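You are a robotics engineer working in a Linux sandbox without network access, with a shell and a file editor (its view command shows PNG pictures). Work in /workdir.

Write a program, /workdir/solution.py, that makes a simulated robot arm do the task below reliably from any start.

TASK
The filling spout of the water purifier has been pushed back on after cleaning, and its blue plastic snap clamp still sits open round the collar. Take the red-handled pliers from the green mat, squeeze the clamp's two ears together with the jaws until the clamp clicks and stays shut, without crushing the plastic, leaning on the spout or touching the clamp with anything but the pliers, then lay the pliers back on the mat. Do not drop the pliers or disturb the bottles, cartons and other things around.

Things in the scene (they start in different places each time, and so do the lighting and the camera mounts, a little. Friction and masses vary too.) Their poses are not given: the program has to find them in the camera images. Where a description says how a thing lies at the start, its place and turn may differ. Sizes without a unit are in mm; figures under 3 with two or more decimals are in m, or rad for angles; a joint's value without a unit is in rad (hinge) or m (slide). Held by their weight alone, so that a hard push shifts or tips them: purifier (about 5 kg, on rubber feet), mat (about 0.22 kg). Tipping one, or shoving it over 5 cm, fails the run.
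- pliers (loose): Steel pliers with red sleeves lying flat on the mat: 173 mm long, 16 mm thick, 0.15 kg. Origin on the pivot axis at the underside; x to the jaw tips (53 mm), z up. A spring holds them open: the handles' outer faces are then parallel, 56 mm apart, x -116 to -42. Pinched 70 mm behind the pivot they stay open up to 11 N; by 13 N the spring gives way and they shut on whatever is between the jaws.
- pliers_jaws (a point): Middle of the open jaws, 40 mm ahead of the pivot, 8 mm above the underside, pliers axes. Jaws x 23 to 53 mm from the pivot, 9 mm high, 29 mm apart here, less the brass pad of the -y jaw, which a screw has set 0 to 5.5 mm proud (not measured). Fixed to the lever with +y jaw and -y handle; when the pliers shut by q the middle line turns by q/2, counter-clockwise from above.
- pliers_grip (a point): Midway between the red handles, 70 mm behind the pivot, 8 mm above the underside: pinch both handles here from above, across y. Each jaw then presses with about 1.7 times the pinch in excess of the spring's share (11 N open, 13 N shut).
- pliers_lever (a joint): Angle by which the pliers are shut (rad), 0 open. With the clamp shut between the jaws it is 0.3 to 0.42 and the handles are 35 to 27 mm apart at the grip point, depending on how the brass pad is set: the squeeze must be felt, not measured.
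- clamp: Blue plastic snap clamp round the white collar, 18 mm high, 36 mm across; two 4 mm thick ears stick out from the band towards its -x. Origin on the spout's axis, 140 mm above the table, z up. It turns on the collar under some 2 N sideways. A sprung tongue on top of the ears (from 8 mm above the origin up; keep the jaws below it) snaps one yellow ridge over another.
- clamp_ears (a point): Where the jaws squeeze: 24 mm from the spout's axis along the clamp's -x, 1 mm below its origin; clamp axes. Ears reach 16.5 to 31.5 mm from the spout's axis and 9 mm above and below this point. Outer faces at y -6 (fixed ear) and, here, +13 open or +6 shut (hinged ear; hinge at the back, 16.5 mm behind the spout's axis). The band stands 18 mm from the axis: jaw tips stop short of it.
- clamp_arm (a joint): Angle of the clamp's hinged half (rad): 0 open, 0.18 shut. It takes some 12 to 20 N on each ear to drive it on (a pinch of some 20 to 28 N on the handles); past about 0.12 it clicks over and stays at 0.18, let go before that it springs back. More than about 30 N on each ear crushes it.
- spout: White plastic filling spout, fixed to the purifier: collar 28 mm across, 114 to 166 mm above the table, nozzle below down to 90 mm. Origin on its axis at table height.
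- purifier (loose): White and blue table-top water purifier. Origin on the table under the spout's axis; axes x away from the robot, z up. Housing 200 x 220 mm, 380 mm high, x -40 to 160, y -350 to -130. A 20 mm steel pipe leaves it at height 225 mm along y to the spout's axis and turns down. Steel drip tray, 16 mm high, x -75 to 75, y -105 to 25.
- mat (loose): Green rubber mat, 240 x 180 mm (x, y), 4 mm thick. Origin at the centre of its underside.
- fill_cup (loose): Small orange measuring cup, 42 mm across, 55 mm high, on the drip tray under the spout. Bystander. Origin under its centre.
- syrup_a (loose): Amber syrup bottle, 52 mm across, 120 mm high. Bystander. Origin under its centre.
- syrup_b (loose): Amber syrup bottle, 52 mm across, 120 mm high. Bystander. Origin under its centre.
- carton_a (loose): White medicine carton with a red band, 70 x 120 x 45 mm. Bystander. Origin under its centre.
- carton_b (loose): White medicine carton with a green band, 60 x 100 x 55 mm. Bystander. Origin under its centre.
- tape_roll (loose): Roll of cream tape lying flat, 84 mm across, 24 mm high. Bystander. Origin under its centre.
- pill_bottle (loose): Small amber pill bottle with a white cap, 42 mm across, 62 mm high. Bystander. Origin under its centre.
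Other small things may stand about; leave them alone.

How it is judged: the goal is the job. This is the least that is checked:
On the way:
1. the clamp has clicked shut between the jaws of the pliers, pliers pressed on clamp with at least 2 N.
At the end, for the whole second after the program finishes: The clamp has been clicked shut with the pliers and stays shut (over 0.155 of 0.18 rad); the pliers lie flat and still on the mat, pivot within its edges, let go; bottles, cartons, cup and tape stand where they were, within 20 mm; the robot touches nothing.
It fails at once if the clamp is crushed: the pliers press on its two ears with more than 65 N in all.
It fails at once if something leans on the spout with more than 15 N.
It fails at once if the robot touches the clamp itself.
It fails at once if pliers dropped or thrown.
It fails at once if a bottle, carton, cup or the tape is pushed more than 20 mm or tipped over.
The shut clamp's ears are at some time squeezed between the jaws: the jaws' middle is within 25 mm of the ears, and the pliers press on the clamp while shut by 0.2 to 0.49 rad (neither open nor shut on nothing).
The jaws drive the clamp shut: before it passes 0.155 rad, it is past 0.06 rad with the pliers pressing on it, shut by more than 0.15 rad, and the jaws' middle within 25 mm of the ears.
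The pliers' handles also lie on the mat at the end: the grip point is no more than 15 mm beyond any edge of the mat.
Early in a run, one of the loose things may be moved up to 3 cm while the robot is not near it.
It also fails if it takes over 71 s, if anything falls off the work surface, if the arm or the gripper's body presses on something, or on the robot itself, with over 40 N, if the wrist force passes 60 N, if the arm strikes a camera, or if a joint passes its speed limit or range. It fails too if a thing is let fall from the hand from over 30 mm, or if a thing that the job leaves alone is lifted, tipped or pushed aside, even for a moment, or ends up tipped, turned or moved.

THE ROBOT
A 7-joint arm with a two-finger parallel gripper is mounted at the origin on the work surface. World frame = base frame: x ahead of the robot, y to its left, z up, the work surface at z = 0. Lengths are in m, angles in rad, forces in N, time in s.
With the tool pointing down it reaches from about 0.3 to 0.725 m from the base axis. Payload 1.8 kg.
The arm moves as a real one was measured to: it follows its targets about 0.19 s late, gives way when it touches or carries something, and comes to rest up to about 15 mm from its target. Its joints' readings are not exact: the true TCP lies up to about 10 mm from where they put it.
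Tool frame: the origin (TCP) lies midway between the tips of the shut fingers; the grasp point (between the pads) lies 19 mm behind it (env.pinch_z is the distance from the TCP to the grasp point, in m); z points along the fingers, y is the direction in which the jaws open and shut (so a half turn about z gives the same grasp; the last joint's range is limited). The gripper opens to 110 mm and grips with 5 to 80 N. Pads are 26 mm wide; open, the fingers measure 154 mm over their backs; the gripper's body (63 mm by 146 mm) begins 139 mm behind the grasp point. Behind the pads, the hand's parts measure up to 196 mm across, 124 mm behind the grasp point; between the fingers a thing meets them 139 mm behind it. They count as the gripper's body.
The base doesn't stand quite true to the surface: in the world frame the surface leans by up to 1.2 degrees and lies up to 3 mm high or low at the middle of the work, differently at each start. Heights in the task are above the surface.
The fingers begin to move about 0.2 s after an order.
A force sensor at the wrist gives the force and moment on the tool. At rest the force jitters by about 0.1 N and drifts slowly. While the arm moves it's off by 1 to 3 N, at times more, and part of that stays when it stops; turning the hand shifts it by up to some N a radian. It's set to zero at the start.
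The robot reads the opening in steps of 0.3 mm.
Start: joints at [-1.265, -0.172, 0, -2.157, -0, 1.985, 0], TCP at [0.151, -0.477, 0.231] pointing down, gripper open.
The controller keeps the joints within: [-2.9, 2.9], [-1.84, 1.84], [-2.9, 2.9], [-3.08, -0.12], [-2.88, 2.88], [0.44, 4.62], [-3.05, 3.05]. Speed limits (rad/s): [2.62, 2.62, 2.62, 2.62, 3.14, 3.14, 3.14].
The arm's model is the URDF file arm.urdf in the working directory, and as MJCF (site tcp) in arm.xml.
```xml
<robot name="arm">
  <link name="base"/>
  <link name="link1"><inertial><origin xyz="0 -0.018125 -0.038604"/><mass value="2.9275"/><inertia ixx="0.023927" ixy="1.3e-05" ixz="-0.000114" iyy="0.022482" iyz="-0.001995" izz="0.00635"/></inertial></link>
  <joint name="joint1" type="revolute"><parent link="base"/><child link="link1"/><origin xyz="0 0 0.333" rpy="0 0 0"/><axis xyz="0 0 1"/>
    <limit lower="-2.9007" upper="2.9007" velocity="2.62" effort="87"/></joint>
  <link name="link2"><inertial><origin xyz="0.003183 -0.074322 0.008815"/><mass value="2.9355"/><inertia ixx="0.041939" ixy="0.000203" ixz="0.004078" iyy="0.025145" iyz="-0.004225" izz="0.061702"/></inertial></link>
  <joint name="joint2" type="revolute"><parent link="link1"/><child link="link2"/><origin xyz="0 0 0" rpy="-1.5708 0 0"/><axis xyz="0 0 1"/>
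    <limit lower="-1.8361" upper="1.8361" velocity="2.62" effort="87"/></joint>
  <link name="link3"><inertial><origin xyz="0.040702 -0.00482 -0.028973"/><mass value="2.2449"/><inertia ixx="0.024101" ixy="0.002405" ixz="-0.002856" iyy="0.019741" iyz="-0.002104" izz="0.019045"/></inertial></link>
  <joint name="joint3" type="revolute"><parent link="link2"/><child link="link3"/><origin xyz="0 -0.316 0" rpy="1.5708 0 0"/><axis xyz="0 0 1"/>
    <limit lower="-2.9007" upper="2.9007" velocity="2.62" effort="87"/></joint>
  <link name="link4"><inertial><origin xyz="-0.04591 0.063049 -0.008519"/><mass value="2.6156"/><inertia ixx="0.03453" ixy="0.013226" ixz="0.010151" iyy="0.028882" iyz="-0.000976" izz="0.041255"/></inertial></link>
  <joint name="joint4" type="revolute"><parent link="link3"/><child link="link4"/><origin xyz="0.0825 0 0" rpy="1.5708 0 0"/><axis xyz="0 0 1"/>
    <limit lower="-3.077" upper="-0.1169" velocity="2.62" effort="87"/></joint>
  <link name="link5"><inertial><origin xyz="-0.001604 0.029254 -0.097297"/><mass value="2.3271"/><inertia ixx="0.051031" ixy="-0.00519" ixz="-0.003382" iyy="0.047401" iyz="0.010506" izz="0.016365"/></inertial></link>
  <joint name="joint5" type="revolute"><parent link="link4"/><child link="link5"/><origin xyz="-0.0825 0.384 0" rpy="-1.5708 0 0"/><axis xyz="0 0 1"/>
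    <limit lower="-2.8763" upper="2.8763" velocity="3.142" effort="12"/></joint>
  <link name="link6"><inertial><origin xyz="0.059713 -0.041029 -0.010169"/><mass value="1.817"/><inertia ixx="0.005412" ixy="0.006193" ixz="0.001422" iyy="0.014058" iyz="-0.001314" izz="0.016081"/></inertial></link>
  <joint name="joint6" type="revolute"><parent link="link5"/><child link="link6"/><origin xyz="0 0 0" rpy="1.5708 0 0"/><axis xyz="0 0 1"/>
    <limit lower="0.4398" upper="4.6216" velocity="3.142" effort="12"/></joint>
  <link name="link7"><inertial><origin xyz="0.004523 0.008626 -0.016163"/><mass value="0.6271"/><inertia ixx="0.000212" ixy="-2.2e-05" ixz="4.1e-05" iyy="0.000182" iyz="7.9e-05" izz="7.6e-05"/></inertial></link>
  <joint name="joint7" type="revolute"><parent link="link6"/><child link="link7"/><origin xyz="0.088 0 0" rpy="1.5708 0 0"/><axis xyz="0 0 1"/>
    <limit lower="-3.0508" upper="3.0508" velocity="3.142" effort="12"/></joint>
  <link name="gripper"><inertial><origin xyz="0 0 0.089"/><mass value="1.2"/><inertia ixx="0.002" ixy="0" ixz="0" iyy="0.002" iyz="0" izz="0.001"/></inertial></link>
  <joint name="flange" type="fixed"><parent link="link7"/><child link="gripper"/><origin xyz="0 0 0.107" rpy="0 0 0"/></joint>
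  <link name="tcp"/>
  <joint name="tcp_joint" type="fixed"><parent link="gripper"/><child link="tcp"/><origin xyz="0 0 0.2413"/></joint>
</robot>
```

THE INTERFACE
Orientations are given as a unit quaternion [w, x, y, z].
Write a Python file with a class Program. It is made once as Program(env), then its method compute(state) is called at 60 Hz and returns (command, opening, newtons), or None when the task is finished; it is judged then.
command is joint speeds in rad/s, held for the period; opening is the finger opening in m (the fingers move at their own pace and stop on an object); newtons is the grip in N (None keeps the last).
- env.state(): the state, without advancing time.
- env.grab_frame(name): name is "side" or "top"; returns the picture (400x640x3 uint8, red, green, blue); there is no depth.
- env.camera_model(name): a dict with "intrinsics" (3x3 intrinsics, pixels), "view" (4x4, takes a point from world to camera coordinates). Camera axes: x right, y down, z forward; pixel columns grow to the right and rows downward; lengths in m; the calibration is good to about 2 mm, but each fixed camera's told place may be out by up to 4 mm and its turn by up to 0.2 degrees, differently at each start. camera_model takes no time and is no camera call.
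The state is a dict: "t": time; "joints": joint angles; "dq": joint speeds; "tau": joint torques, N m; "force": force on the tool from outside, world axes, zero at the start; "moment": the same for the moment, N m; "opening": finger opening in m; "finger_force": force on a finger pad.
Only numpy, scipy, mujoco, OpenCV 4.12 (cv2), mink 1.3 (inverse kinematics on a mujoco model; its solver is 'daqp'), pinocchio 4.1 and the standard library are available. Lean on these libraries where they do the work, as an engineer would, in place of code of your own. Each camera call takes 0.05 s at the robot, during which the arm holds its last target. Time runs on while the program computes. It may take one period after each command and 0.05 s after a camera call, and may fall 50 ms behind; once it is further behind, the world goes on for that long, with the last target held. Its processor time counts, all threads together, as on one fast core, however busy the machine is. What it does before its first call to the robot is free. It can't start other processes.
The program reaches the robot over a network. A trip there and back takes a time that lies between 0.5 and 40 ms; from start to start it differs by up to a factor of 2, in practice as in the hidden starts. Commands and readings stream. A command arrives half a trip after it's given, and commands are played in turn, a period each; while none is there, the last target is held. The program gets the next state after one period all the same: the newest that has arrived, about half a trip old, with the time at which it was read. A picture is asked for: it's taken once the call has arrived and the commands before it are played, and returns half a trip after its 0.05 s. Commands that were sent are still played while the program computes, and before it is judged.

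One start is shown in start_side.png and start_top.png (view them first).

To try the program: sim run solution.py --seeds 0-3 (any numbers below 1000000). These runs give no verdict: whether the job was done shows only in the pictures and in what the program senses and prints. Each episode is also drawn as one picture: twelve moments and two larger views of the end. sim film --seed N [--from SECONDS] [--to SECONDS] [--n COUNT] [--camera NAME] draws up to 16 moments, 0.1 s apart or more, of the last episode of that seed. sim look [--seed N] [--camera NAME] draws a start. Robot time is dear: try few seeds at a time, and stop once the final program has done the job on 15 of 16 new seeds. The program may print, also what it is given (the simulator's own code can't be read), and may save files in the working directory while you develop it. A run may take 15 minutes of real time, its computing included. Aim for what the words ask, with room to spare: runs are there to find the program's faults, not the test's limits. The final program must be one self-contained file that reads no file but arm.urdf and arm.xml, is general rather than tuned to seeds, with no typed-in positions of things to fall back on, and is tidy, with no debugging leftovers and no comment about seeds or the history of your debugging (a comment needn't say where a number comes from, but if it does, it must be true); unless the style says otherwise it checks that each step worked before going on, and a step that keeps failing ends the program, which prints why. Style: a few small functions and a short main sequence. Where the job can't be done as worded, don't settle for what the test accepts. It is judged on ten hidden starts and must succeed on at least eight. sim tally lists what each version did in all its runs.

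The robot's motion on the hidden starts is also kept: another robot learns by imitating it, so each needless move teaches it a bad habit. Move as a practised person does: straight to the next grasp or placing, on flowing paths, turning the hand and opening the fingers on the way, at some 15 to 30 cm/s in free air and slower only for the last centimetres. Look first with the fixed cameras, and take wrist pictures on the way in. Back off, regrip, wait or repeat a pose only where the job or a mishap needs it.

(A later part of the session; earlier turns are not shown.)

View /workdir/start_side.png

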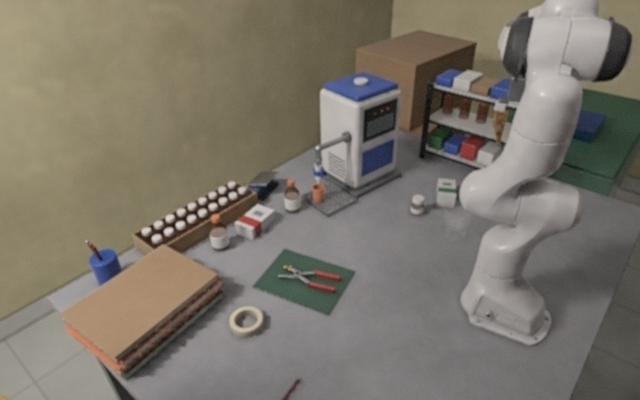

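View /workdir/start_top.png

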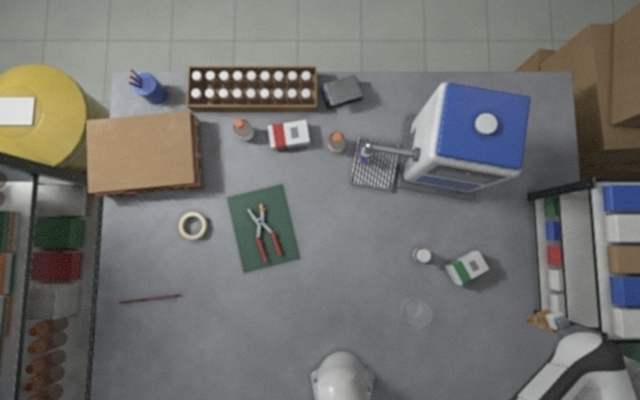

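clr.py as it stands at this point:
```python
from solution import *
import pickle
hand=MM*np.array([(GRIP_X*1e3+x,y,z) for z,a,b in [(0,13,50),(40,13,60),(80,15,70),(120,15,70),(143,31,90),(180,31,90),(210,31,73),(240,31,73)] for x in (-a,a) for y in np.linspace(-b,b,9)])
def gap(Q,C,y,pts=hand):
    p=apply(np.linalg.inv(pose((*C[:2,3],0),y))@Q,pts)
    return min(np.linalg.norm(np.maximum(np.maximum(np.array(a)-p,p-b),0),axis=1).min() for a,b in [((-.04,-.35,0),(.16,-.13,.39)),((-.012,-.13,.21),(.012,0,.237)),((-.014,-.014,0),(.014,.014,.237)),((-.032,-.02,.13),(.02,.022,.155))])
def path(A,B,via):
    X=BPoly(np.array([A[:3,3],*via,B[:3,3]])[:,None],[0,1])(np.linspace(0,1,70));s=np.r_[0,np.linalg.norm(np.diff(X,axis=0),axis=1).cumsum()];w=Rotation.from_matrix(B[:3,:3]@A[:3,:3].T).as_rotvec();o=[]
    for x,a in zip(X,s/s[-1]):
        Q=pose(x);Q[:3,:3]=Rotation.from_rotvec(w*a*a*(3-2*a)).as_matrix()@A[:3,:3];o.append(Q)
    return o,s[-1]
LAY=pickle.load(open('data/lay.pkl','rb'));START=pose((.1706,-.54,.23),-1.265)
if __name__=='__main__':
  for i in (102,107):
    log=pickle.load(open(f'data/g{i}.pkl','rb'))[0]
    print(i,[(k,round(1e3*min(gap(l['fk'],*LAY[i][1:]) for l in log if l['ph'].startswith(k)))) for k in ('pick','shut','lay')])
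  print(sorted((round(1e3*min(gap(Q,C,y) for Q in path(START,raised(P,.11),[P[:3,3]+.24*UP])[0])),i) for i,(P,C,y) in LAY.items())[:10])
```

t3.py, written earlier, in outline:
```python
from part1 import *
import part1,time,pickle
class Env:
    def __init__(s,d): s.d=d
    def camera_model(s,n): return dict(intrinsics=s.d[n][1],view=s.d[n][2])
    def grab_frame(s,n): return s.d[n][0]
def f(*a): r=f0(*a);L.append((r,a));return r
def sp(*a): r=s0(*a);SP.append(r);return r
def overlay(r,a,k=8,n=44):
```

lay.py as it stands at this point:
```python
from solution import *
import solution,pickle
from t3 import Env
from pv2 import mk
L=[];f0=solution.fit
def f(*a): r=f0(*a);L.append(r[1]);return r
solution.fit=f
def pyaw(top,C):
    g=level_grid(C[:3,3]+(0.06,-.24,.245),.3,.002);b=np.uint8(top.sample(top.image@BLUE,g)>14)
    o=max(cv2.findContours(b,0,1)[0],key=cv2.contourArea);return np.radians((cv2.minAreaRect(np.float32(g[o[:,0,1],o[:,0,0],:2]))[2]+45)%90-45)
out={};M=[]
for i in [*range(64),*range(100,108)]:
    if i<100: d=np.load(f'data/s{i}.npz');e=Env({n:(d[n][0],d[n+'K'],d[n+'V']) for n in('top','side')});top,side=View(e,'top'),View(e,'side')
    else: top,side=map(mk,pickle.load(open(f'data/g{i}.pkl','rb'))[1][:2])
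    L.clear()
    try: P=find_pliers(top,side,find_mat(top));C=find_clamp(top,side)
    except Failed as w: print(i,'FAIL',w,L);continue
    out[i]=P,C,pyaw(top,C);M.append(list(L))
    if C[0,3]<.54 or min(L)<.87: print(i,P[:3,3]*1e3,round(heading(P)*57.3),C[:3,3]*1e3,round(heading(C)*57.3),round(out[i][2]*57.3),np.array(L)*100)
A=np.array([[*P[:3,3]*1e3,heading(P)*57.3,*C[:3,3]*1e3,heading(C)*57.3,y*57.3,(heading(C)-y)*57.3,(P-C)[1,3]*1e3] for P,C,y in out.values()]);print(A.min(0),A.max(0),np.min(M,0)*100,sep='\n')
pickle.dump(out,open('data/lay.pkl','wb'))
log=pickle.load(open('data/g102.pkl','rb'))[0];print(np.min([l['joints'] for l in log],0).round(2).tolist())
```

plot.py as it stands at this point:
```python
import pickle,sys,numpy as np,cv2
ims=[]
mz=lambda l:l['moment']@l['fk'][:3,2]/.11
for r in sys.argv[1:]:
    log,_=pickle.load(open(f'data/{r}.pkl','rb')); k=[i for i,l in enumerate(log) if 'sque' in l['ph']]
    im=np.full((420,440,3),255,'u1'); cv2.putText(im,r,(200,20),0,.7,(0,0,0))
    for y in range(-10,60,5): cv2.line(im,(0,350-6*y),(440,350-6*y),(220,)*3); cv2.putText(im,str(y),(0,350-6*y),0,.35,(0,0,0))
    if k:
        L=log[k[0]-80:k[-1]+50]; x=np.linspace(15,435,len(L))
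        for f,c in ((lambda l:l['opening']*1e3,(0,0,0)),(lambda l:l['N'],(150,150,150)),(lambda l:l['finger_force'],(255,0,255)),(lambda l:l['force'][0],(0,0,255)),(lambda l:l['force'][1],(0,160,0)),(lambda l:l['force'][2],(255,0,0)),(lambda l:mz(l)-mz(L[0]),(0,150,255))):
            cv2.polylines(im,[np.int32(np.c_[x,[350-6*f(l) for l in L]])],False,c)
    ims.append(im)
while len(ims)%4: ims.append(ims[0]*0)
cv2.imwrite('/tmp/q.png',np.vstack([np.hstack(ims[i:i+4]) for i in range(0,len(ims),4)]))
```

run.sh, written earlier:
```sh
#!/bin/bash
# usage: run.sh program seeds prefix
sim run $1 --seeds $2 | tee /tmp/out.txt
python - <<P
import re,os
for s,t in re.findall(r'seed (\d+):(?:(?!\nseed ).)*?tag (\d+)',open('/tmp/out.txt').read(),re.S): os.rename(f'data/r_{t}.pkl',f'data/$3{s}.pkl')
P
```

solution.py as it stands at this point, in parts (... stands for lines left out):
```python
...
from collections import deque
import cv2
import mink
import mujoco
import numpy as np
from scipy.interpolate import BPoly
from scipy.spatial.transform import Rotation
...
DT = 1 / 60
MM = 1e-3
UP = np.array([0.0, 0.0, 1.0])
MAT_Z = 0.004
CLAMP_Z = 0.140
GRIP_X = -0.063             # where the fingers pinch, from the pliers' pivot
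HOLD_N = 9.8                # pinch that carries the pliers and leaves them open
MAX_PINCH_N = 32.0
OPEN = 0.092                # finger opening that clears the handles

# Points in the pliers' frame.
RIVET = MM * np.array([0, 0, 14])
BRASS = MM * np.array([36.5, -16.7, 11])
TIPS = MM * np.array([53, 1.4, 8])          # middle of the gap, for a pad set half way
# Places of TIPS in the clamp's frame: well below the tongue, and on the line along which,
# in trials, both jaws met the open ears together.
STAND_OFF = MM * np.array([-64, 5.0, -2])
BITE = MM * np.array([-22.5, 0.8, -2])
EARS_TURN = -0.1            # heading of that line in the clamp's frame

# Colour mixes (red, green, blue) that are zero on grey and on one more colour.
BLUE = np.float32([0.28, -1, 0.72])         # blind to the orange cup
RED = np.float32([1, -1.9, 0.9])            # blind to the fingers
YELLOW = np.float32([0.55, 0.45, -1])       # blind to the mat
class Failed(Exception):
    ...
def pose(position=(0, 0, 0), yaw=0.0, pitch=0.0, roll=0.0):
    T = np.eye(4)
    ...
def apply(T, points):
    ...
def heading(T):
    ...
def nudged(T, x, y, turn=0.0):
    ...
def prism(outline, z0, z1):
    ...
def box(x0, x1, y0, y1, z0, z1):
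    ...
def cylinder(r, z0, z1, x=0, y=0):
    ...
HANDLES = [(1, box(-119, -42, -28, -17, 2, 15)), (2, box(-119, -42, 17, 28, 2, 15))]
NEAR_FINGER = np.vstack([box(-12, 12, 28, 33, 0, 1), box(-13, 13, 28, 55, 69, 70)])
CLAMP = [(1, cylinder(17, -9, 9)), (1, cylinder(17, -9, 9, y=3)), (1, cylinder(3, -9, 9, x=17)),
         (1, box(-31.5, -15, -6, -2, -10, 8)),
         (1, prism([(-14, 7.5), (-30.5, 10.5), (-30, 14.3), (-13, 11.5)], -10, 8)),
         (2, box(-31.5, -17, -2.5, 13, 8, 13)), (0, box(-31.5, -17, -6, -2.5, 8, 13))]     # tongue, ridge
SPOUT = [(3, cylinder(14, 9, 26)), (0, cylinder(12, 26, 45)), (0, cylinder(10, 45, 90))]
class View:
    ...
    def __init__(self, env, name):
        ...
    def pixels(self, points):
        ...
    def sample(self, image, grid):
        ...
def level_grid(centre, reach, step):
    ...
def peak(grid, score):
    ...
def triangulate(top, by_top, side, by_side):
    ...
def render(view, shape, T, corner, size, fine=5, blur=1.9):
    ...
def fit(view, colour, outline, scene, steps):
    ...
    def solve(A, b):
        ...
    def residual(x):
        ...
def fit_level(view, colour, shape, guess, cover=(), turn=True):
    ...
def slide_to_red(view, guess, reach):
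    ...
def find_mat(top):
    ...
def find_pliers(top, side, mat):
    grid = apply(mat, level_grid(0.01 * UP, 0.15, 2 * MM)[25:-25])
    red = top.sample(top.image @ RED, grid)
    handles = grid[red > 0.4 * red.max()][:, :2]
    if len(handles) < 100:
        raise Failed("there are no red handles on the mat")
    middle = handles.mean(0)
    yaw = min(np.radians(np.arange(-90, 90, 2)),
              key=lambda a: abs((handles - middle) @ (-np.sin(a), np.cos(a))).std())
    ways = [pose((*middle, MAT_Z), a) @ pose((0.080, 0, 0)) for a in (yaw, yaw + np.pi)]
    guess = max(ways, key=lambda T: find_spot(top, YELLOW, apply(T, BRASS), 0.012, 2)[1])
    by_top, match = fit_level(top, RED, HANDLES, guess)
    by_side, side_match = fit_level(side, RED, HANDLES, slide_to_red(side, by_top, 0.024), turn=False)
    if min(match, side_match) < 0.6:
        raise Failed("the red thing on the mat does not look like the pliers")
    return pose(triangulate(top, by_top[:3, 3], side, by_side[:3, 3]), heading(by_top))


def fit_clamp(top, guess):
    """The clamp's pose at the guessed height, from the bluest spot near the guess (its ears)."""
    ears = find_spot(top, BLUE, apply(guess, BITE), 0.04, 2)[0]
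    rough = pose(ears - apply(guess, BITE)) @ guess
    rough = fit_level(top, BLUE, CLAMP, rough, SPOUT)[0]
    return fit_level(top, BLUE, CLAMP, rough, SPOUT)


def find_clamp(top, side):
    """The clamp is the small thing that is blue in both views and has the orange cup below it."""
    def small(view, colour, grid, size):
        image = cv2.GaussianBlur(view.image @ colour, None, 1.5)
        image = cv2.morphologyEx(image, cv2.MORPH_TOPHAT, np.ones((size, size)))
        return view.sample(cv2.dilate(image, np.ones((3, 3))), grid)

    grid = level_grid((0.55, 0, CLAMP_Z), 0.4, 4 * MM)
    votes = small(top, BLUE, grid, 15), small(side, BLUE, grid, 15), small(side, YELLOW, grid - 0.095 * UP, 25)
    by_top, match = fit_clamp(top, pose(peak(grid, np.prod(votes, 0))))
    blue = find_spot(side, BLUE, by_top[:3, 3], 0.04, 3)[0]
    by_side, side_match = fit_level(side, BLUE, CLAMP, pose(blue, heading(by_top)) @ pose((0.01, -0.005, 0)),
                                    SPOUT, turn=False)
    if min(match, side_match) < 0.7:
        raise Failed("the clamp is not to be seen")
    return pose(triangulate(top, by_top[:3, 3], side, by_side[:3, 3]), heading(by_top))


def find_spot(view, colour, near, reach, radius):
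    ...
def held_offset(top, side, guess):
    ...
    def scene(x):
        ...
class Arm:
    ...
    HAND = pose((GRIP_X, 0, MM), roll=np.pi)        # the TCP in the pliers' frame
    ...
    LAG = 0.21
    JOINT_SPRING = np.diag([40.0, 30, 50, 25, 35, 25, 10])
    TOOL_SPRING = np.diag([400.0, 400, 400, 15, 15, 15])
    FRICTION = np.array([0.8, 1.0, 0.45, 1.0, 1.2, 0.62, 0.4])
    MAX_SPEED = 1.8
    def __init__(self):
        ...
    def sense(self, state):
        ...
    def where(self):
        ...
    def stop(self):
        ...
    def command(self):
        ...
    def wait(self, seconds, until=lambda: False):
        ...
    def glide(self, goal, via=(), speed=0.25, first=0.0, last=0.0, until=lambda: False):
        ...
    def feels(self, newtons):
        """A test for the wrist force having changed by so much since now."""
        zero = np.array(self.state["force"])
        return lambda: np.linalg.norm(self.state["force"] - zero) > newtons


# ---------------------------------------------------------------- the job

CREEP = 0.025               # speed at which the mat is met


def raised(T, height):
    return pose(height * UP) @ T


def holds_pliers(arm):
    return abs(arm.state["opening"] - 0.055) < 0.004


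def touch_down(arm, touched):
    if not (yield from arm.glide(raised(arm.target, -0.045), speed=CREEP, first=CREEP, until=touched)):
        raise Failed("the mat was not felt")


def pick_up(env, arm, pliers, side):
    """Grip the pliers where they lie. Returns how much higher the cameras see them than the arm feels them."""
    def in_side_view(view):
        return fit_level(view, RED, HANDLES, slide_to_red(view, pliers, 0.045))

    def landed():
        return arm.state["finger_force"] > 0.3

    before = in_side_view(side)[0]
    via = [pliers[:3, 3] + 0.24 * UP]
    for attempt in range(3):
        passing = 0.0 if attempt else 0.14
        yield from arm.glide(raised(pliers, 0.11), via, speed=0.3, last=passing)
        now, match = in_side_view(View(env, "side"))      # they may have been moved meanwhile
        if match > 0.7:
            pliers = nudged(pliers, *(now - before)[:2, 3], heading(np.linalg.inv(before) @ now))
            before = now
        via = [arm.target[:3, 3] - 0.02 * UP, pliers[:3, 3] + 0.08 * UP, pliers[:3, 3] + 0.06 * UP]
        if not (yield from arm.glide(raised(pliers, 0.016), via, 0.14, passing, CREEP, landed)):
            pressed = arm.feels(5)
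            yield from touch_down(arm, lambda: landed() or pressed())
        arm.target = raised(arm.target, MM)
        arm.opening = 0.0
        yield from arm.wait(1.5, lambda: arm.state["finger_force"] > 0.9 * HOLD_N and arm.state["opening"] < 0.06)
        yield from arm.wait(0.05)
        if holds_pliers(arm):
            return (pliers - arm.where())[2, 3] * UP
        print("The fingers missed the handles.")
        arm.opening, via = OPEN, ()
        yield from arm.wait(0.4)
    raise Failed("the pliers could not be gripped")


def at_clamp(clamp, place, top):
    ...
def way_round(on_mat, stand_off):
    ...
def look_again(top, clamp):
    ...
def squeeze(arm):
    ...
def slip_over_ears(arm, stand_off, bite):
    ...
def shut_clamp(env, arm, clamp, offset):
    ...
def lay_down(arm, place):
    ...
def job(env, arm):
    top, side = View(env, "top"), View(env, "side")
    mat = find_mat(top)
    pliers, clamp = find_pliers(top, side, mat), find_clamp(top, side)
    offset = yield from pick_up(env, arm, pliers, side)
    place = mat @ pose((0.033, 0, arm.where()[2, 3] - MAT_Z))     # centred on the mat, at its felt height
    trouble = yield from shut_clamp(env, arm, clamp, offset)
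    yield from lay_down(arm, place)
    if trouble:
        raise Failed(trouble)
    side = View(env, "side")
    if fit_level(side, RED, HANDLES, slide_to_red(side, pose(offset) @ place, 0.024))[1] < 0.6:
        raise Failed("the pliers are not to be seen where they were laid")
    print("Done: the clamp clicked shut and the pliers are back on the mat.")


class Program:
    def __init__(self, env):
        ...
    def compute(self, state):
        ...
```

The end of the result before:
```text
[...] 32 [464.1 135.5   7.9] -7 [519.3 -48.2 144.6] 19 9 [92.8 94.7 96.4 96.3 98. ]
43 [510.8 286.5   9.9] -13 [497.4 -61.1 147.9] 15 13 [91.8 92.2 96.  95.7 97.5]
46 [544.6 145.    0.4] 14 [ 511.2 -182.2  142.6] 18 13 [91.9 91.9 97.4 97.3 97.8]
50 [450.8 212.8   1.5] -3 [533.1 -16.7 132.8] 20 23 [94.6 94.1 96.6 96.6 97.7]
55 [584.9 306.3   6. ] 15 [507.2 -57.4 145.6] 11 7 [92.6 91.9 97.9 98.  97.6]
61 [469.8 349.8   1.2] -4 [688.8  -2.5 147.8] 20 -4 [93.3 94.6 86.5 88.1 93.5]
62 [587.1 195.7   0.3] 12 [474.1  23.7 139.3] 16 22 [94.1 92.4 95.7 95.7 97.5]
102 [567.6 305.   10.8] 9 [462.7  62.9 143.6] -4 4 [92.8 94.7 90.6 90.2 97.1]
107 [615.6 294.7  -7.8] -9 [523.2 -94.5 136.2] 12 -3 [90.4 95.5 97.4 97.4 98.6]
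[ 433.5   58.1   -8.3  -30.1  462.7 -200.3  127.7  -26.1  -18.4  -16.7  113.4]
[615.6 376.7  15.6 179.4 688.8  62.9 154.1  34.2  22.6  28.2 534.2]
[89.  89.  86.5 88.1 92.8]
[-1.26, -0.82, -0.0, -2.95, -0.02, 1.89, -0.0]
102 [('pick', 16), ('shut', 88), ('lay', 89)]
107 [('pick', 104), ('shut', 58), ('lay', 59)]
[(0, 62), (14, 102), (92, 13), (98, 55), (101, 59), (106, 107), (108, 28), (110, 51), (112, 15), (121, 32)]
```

```bash
cd /workdir; cat > v3.py <<'E'
from clr import *
from t3 import Env
ims=[]
for i,(P,C,y) in LAY.items():
    if i<100 and (abs(heading(P))>1 or abs(heading(C)-y)>.34 or i==62):
        d=np.load(f'data/s{i}.npz');top=View(Env({'top':(d['top'][0],d['topK'],d['topV'])}),'top');print(i,np.degrees([heading(P),heading(C),y]))
        c=cv2.resize(cv2.getRectSubPix(top.image,(36,36),tuple(top.pixels(C[:3,3]))),(400,400),interpolation=cv2.INTER_CUBIC)
        ims.append(np.hstack([top.image,c,np.dstack([c@BLUE*6+60]*3)]))
cv2.imwrite('/tmp/c.png',np.vstack(ims)[...,::-1].clip(0,255).astype('u1'))
print(np.sort([(heading(C)-y)*57.3 for P,C,y in LAY.values()]))
E
python v3.py
```

View /tmp/c.png

```text
0 [-1.8 22.3 -5.8]
47 [179.4   4.    4.3]
61 [-3.6 20.  -3.8]
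62 [12.  15.9 22. ]
[-16.7 -14.1 -12.5 -12.1 -11.8 -11.2  -9.4  -9.4  -9.1  -9.1  -8.9  -8.   -7.2  -7.   -6.6  -6.6  -6.4  -6.3  -6.2  -5.4  -5.4  -5.   -4.7  -2.5  -1.   -0.8  -0.3  -0.1   0.5   0.5   0.7   0.9   1.
   1.    1.1   2.4   2.6   2.7   3.1   3.3   3.8   3.9   3.9   4.5   4.8   4.8   6.2   6.9   7.    7.4   7.4   8.7   8.8   9.4   9.7  10.1  11.4  12.   12.3  13.8  14.5  14.8  15.3  15.4  15.6  16.
  16.1  16.2  16.2  17.3  23.9  28.2]
```

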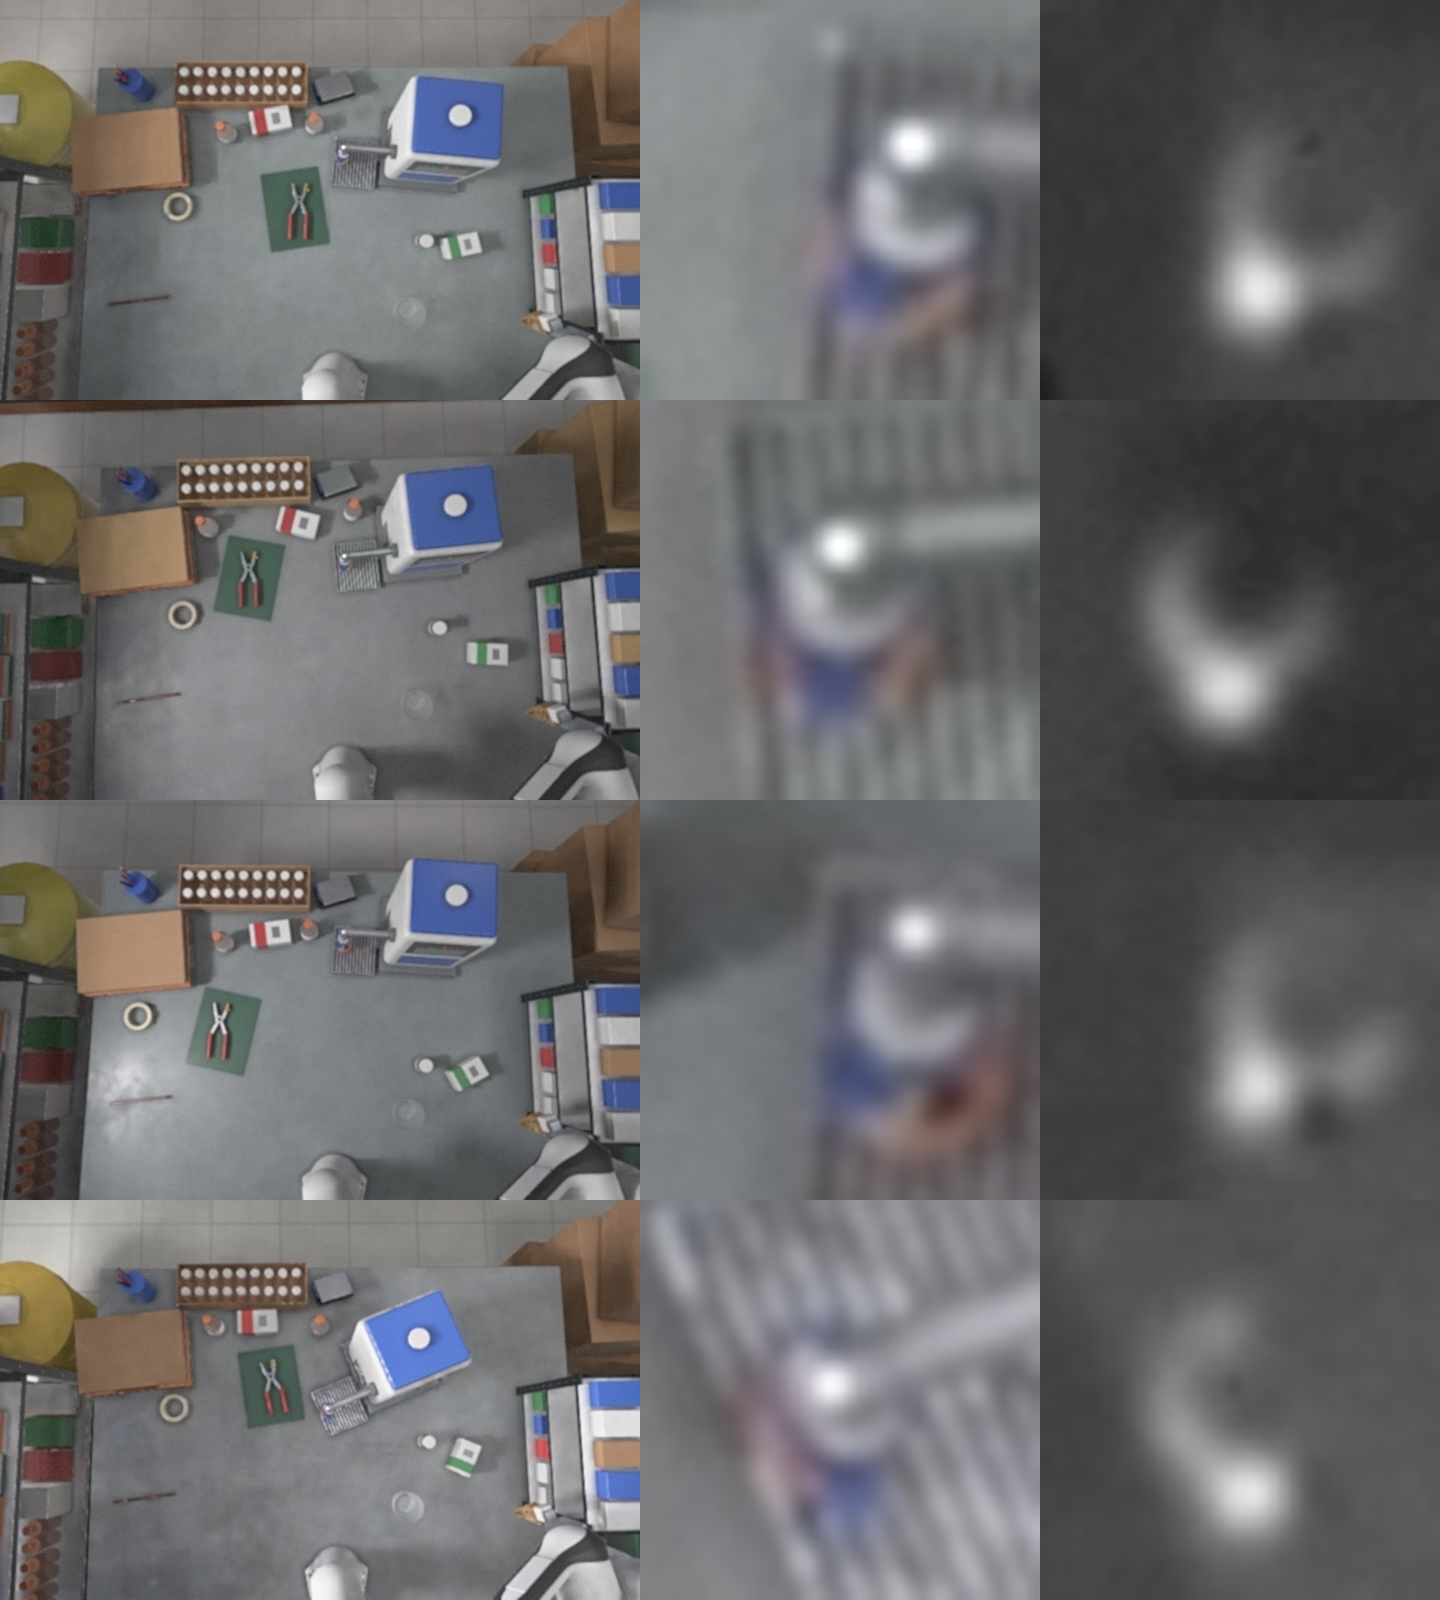

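```bash
cd /workdir; python - <<'E'
s=open('solution.py').read()
def rep(a,b):
    global s
    assert s.count(a)==1,a
    s=s.replace(a,b)
rep("level_grid(0.01 * UP, 0.15, 2 * MM)[25:-25]","level_grid(0.01 * UP, 0.12, 2 * MM) * (1, 0.7, 1)")
rep('''    ways = [pose((*middle, MAT_Z), a) @ pose((0.080, 0, 0)) for a in (yaw, yaw + np.pi)]
    guess = max(ways, key=lambda T: find_spot(top, YELLOW, apply(T, BRASS), 0.012, 2)[1])
    by_top, match = fit_level(top, RED, HANDLES, guess)
''','''    ways = [fit_level(top, RED, HANDLES, pose((*middle, MAT_Z), a) @ pose((0.080, 0, 0)))
            for a in (yaw, yaw + np.pi)]
    by_top, match = max(ways, key=lambda way: find_spot(top, YELLOW, apply(way[0], BRASS), 0.008, 2)[1])
''')
a=s.index("def fit_clamp");b=s.index("def find_clamp")
s=s[:a]+'''def fit_clamp(top, guess, turns=(0,)):
    """The clamp's pose at the guessed height and its match, the best from several starting turns."""
    tongue = find_spot(top, BLUE, apply(guess, TONGUE), 0.04, 2)[0]
    fits = [fit_level(top, BLUE, CLAMP, pose(tongue, heading(guess) + turn) @ pose(-TONGUE), SPOUT)
            for turn in turns]
    return fit_level(top, BLUE, CLAMP, max(fits, key=lambda found: found[1])[0], SPOUT)


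'''+s[b:]
rep("pose(peak(grid, np.prod(votes, 0))))","pose(peak(grid, np.prod(votes, 0))), (-0.45, 0, 0.45))")
rep("# Places of TIPS","TONGUE = MM * np.array([-24, 6, 10])        # the bluest spot from above, in the clamp's frame\n# Places of TIPS")
rep("for a pad set half way\n","for a pad set half way\n\n")
rep("def pick_up(env, arm, pliers, side):",'''def way_in(start, pliers, clamp):
    """Bezier points from the start to above the pliers, bent towards the robot if the spout is near."""
    above = pliers[:3, 3] + 0.24 * UP
    via = [start[:3, 3] + np.clip((y - start[1, 3]) / (above[1] - start[1, 3]), 0, 1) * (above - start[:3, 3])
           for y in clamp[1, 3] + np.array([-0.1, 0.1, 0.2, 0.25])]
    return [np.minimum(p, (clamp[0, 3] - 0.15 + 0.5 * max(p[1] - clamp[1, 3] - 0.2, 0), 1, 1)) for p in via] + [above]


def pick_up(env, arm, pliers, via, side):''')
rep("    via = [pliers[:3, 3] + 0.24 * UP]\n","")
rep("pick_up(env, arm, pliers, side)\n","pick_up(env, arm, pliers, way_in(arm.target, pliers, clamp), side)\n")
rep("+ 0.5 * max(p[1] - clamp[1, 3] - 0.2, 0), 1, 1))","+ 0, 1, 1))")
rep("[np.minimum(p, (clamp[0, 3] - 0.15 + 0, 1, 1)) for p in via]","[(min(x, clamp[0, 3] - 0.13), y, z) for x, y, z in via]")
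open('solution.py','w').write(s)
E
OMP_NUM_THREADS=1 python lay.py | tail -4; python v3.py
cat > clr2.py <<'E'
from clr import *
class T: eye=np.array([.41,.03,1.25])
pl=MM*np.array([(x,y,8) for x in range(-120,54,10) for y in (-28,28)])
o=[];im=np.full((800,1100,3),255,'u1');px=lambda p:np.int32(np.c_[500-np.atleast_2d(p)[:,1]*1e3,780-np.atleast_2d(p)[:,0]*1e3])
for i,(P,C,y) in LAY.items():
    A,n=path(START,raised(P,.11),way_in(START,P,C));n0=path(START,raised(P,.11),[P[:3,3]+.24*UP])[1];S=at_clamp(C,STAND_OFF,T);B=path(P,S,way_round(P,S))[0]
    o.append([round(1e3*x) for x in (min(gap(Q,C,y) for Q in A),min(gap(Q,C,y) for Q in B),min(gap(Q,C,y,pl) for Q in B[:55]),min(np.linalg.norm((Q@Arm.HAND)[:2,3]) for Q in A),n-n0,i/1e3)])
    if i in (62,102,13,0,4,12):
        col=[int(c) for c in np.random.default_rng(i).integers(0,220,3)]
        for Z in (A,B): cv2.polylines(im,[px([(Q@Arm.HAND)[:3,3] for Q in Z])],False,col,2)
        cv2.circle(im,px(C[:3,3])[0],18,col,-1)
print('approach gap, carry hand gap, carry pliers gap, min radius, extra length, id');print(*sorted(o)[:6],sep='\n');print(np.min(o,0),np.median(o,0),np.max(o,0));cv2.imwrite('/tmp/c.png',im)
E
python clr2.py
```

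View /tmp/c.png

```text
[ 433.6   58.3   -8.3  -30.1  462.6 -200.5  127.8  -26.6  -18.4  -18.   131.5]
[616.7 376.7  15.6  23.2 687.2  63.3 154.2  33.2  22.6  16.1 534.2]
[88.8 88.9 89.  76.1 90.  80.8 89.7 96. ]
[-1.26, -0.82, -0.0, -2.95, -0.02, 1.89, -0.0]
62 [12.  15.1 22.2]
[-18.  -17.2 -15.7 -13.8 -12.8 -12.5 -12.1 -10.7 -10.1  -9.4  -8.9  -8.8  -8.8  -7.1  -7.1  -6.9  -6.8  -6.6  -6.6  -6.4  -6.3  -5.8  -5.5  -5.1  -4.9  -2.5  -1.4  -1.1  -0.9  -0.1  -0.1   0.2   0.2
   0.8   0.9   1.2   1.3   2.2   2.2   2.4   3.    3.1   3.4   3.4   4.2   4.6   4.6   5.2   5.5   6.2   6.5   7.1   7.9   9.2   9.7   9.7   9.9   9.9  11.3  11.6  12.5  12.9  14.3  14.3  14.7  14.9
  15.   15.9  16.1  16.1  16.1  16.1]
approach gap, carry hand gap, carry pliers gap, min radius, extra length, id
[59, 35, 52, 260, 122, 62]
[102, 84, 51, 334, 76, 59]
[112, 92, 49, 305, 73, 15]
[113, 93, 53, 322, 75, 51]
[113, 115, 56, 247, 113, 102]
[121, 103, 58, 292, 72, 32]
[ 59  35  49 247  14   0] [193.  128.   63.  314.   42.5  35.5] [352 133  97 352 122 107]
```

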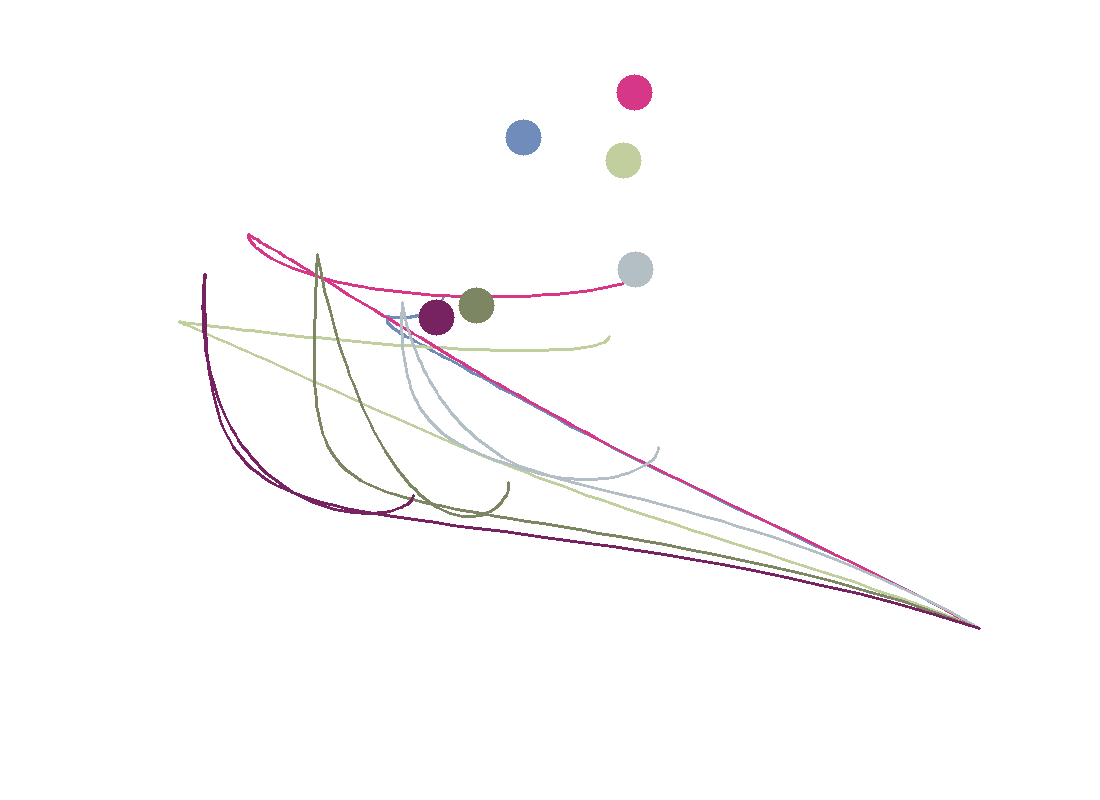

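```bash
cd /workdir; python - <<'E'
s=open('solution.py').read()
a=s.index("def way_in");b=s.index("def pick_up")
s=s[:a]+'''def way_in(start, pliers, clamp):
    """Bezier points from the start to above the pliers, bent towards the robot if the spout is near."""
    ends = np.array([start[:3, 3], pliers[:3, 3] + 0.24 * UP])
    limit = clamp[0, 3] - 0.09
    via = []
    for y in np.minimum(clamp[1, 3] + np.array([-0.1, 0.02, 0.14, 0.2]), ends[1, 1]):
        if np.interp(y, ends[:, 1], ends[:, 0]) > limit:
            via.append((limit - 0.03, y, ends[1, 2]))
    return via + [ends[1]]


'''+s[b:]
s=s.replace('''    """Grip the pliers where they lie. Returns how much higher the cameras see them than the arm feels them."""''','''    """Grip the pliers. Returns how much higher the cameras see them than the arm feels them."""''')
s=s.replace("CREEP = 0.025               # speed at which the mat is met\n\n\n","").replace("that clears the handles\n","that clears the handles\nCREEP = 0.025               # speed at which the mat is met\n")
open('solution.py','w').write(s)
E
python clr2.py; cat solution.py hook.py > dev.py; for k in 47 61-62; do ./run.sh dev.py $k h | grep -v -e drawn -e tag -e printed; done; python plot.py h47 h61 h62; python chk.py h47 h61 h62
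python - <<'E'
from clr import *
log=pickle.load(open('data/h62.pkl','rb'))[0]
print([(k,round(1e3*min(gap(l['fk'],*LAY[62][1:]) for l in log if l['ph'].startswith(k)))) for k in ('pick','shut','lay')],np.min([l['joints'] for l in log],0).round(2).tolist())
E
cp $(ls -t pics/film_*_62.png | head -1) /tmp/f.png
```

View /tmp/q.png

View /tmp/f.png

```text
approach gap, carry hand gap, carry pliers gap, min radius, extra length, id
[59, 35, 52, 273, 101, 62]
[102, 84, 51, 314, 61, 59]
[103, 115, 56, 259, 81, 102]
[112, 92, 49, 293, 58, 15]
[113, 93, 53, 305, 60, 51]
[121, 103, 58, 283, 59, 32]
[ 59  35  49 259   0   0] [186.  128.   63.  310.    0.   35.5] [351 133  97 352 101 107]
seed 47: stopped at 0.12 s: the program stopped with an error, or used up its computing time (0.12 s)
  peaks (forces smoothed over 0.04 s; joint_speed as a share of its limit): {'wrist_N': 0.03, 'joint_speed': 0.0}
    Traceback (most recent call last):
      File "/workdir/dev.py", line 578, in compute
        _me[:]=[s];r=_P.compute(s,st);g=s.steps;n=[]
                     ~~~~~~~~~~^^^^^^
      File "/workdir/dev.py", line 554, in compute
        next(self.steps)
        ~~~~^^^^^^^^^^^^
      File "/workdir/dev.py", line 533, in job
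        pliers, clamp = find_pliers(top, side, mat), find_clamp(top, side)
                                                     ~~~~~~~~~~^^^^^^^^^^^
      File "/workdir/dev.py", line 237, in find_clamp
        by_top, match = fit_clamp(top, pose(peak(grid, np.prod(votes, 0))), (-0.45, 0, 0.45))
                        ~~~~~~~~~^^^^^^^^^^^^^^^^^^^^^^^^^^^^^^^^^^^^^^^^^^^^^^^^^^^^^^^^^^^^
    TypeError: fit_clamp() takes 2 positional arguments but 3 were given
1 run
seed 61: stopped at 0.12 s: the program stopped with an error, or used up its computing time (0.12 s)
  peaks (forces smoothed over 0.04 s; joint_speed as a share of its limit): {'wrist_N': 0.04, 'joint_speed': 0.0}
    Traceback (most recent call last):
      File "/workdir/dev.py", line 578, in compute
        _me[:]=[s];r=_P.compute(s,st);g=s.steps;n=[]
                     ~~~~~~~~~~^^^^^^
      File "/workdir/dev.py", line 554, in compute
        next(self.steps)
        ~~~~^^^^^^^^^^^^
      File "/workdir/dev.py", line 533, in job
        pliers, clamp = find_pliers(top, side, mat), find_clamp(top, side)
                                                     ~~~~~~~~~~^^^^^^^^^^^
      File "/workdir/dev.py", line 237, in find_clamp
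        by_top, match = fit_clamp(top, pose(peak(grid, np.prod(votes, 0))), (-0.45, 0, 0.45))
                        ~~~~~~~~~^^^^^^^^^^^^^^^^^^^^^^^^^^^^^^^^^^^^^^^^^^^^^^^^^^^^^^^^^^^^
    TypeError: fit_clamp() takes 2 positional arguments but 3 were given
seed 62: stopped at 0.12 s: the program stopped with an error, or used up its computing time (0.12 s)
  peaks (forces smoothed over 0.04 s; joint_speed as a share of its limit): {'wrist_N': 0.03, 'joint_speed': 0.0}
    Traceback (most recent call last):
      File "/workdir/dev.py", line 578, in compute
        _me[:]=[s];r=_P.compute(s,st);g=s.steps;n=[]
                     ~~~~~~~~~~^^^^^^
      File "/workdir/dev.py", line 554, in compute
        next(self.steps)
        ~~~~^^^^^^^^^^^^
      File "/workdir/dev.py", line 533, in job
        pliers, clamp = find_pliers(top, side, mat), find_clamp(top, side)
                                                     ~~~~~~~~~~^^^^^^^^^^^
      File "/workdir/dev.py", line 237, in find_clamp
        by_top, match = fit_clamp(top, pose(peak(grid, np.prod(votes, 0))), (-0.45, 0, 0.45))
                        ~~~~~~~~~^^^^^^^^^^^^^^^^^^^^^^^^^^^^^^^^^^^^^^^^^^^^^^^^^^^^^^^^^^^^
    TypeError: fit_clamp() takes 2 positional arguments but 3 were given
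2 run
Traceback (most recent call last):
  File "/workdir/plot.py", line 5, in <module>
    log,_=pickle.load(open(f'data/{r}.pkl','rb')); k=[i for i,l in enumerate(log) if 'sque' in l['ph']]
                      ~~~~^^^^^^^^^^^^^^^^^^^^^^
FileNotFoundError: [Errno 2] No such file or directory: 'data/h47.pkl'
Traceback (most recent call last):
  File "/workdir/chk.py", line 5, in <module>
    log,pics=pickle.load(open(f'data/{r}.pkl','rb'));V=[mk(p) for p in pics];i=[k for k,p in enumerate(pics) if 'guess' in p][0]
                         ~~~~^^^^^^^^^^^^^^^^^^^^^^
FileNotFoundError: [Errno 2] No such file or directory: 'data/h47.pkl'
Traceback (most recent call last):
  File "<stdin>", line 2, in <module>
FileNotFoundError: [Errno 2] No such file or directory: 'data/h62.pkl'
ls: cannot access 'pics/film_*_62.png': No such file or directory
cp: missing destination file operand after '/tmp/f.png'
Try 'cp --help' for more information.
```

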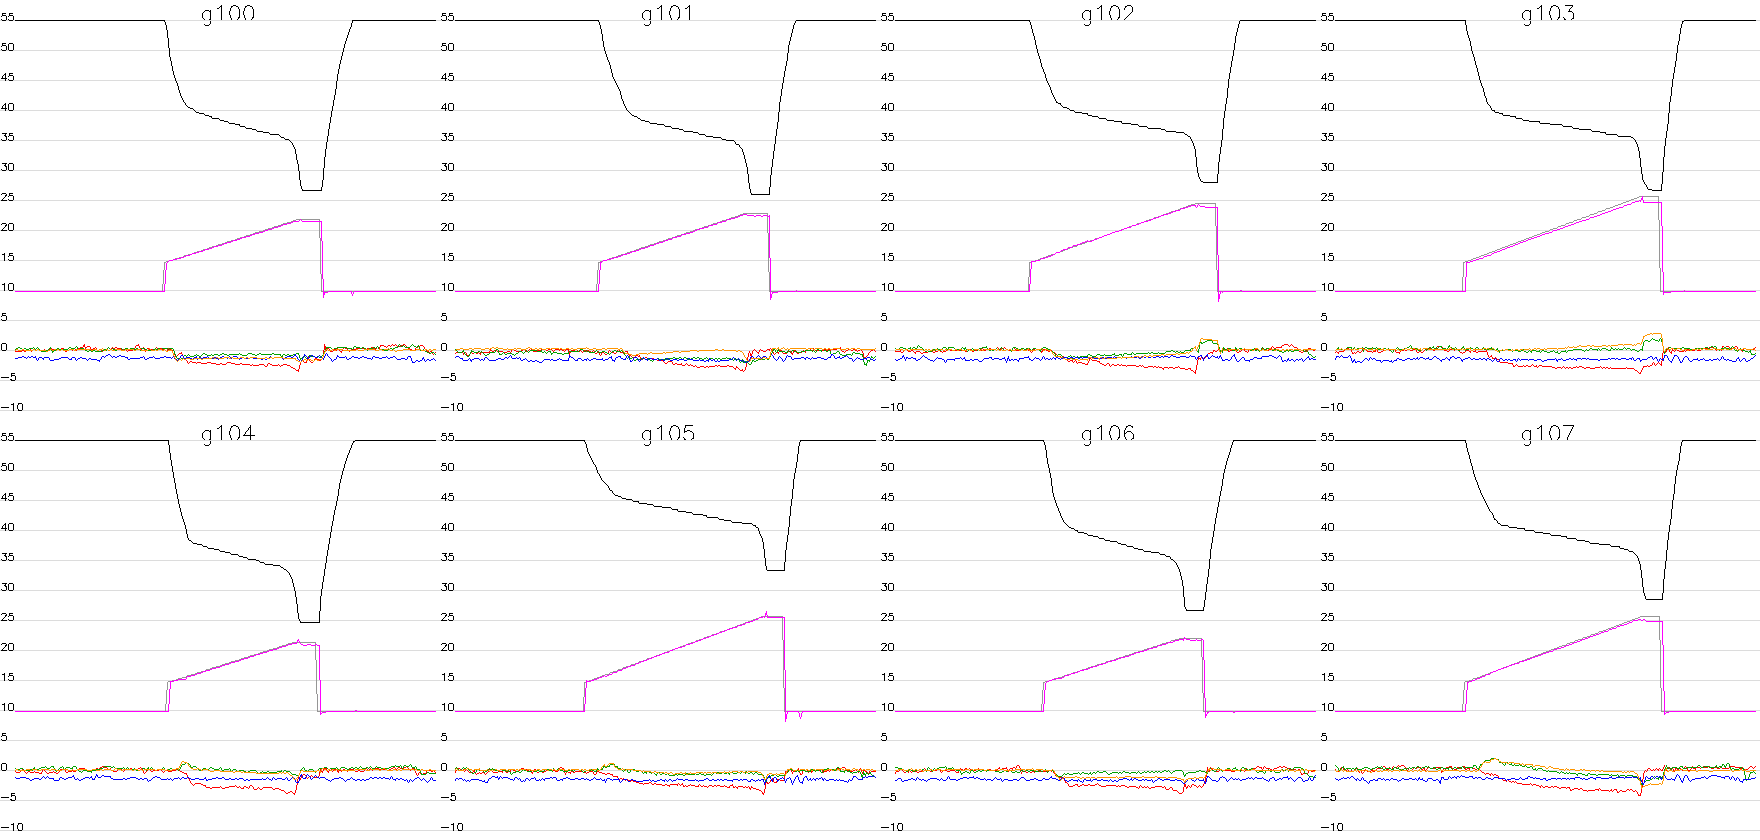

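```text
The path /tmp/f.png does not exist. Please provide a valid path.
```

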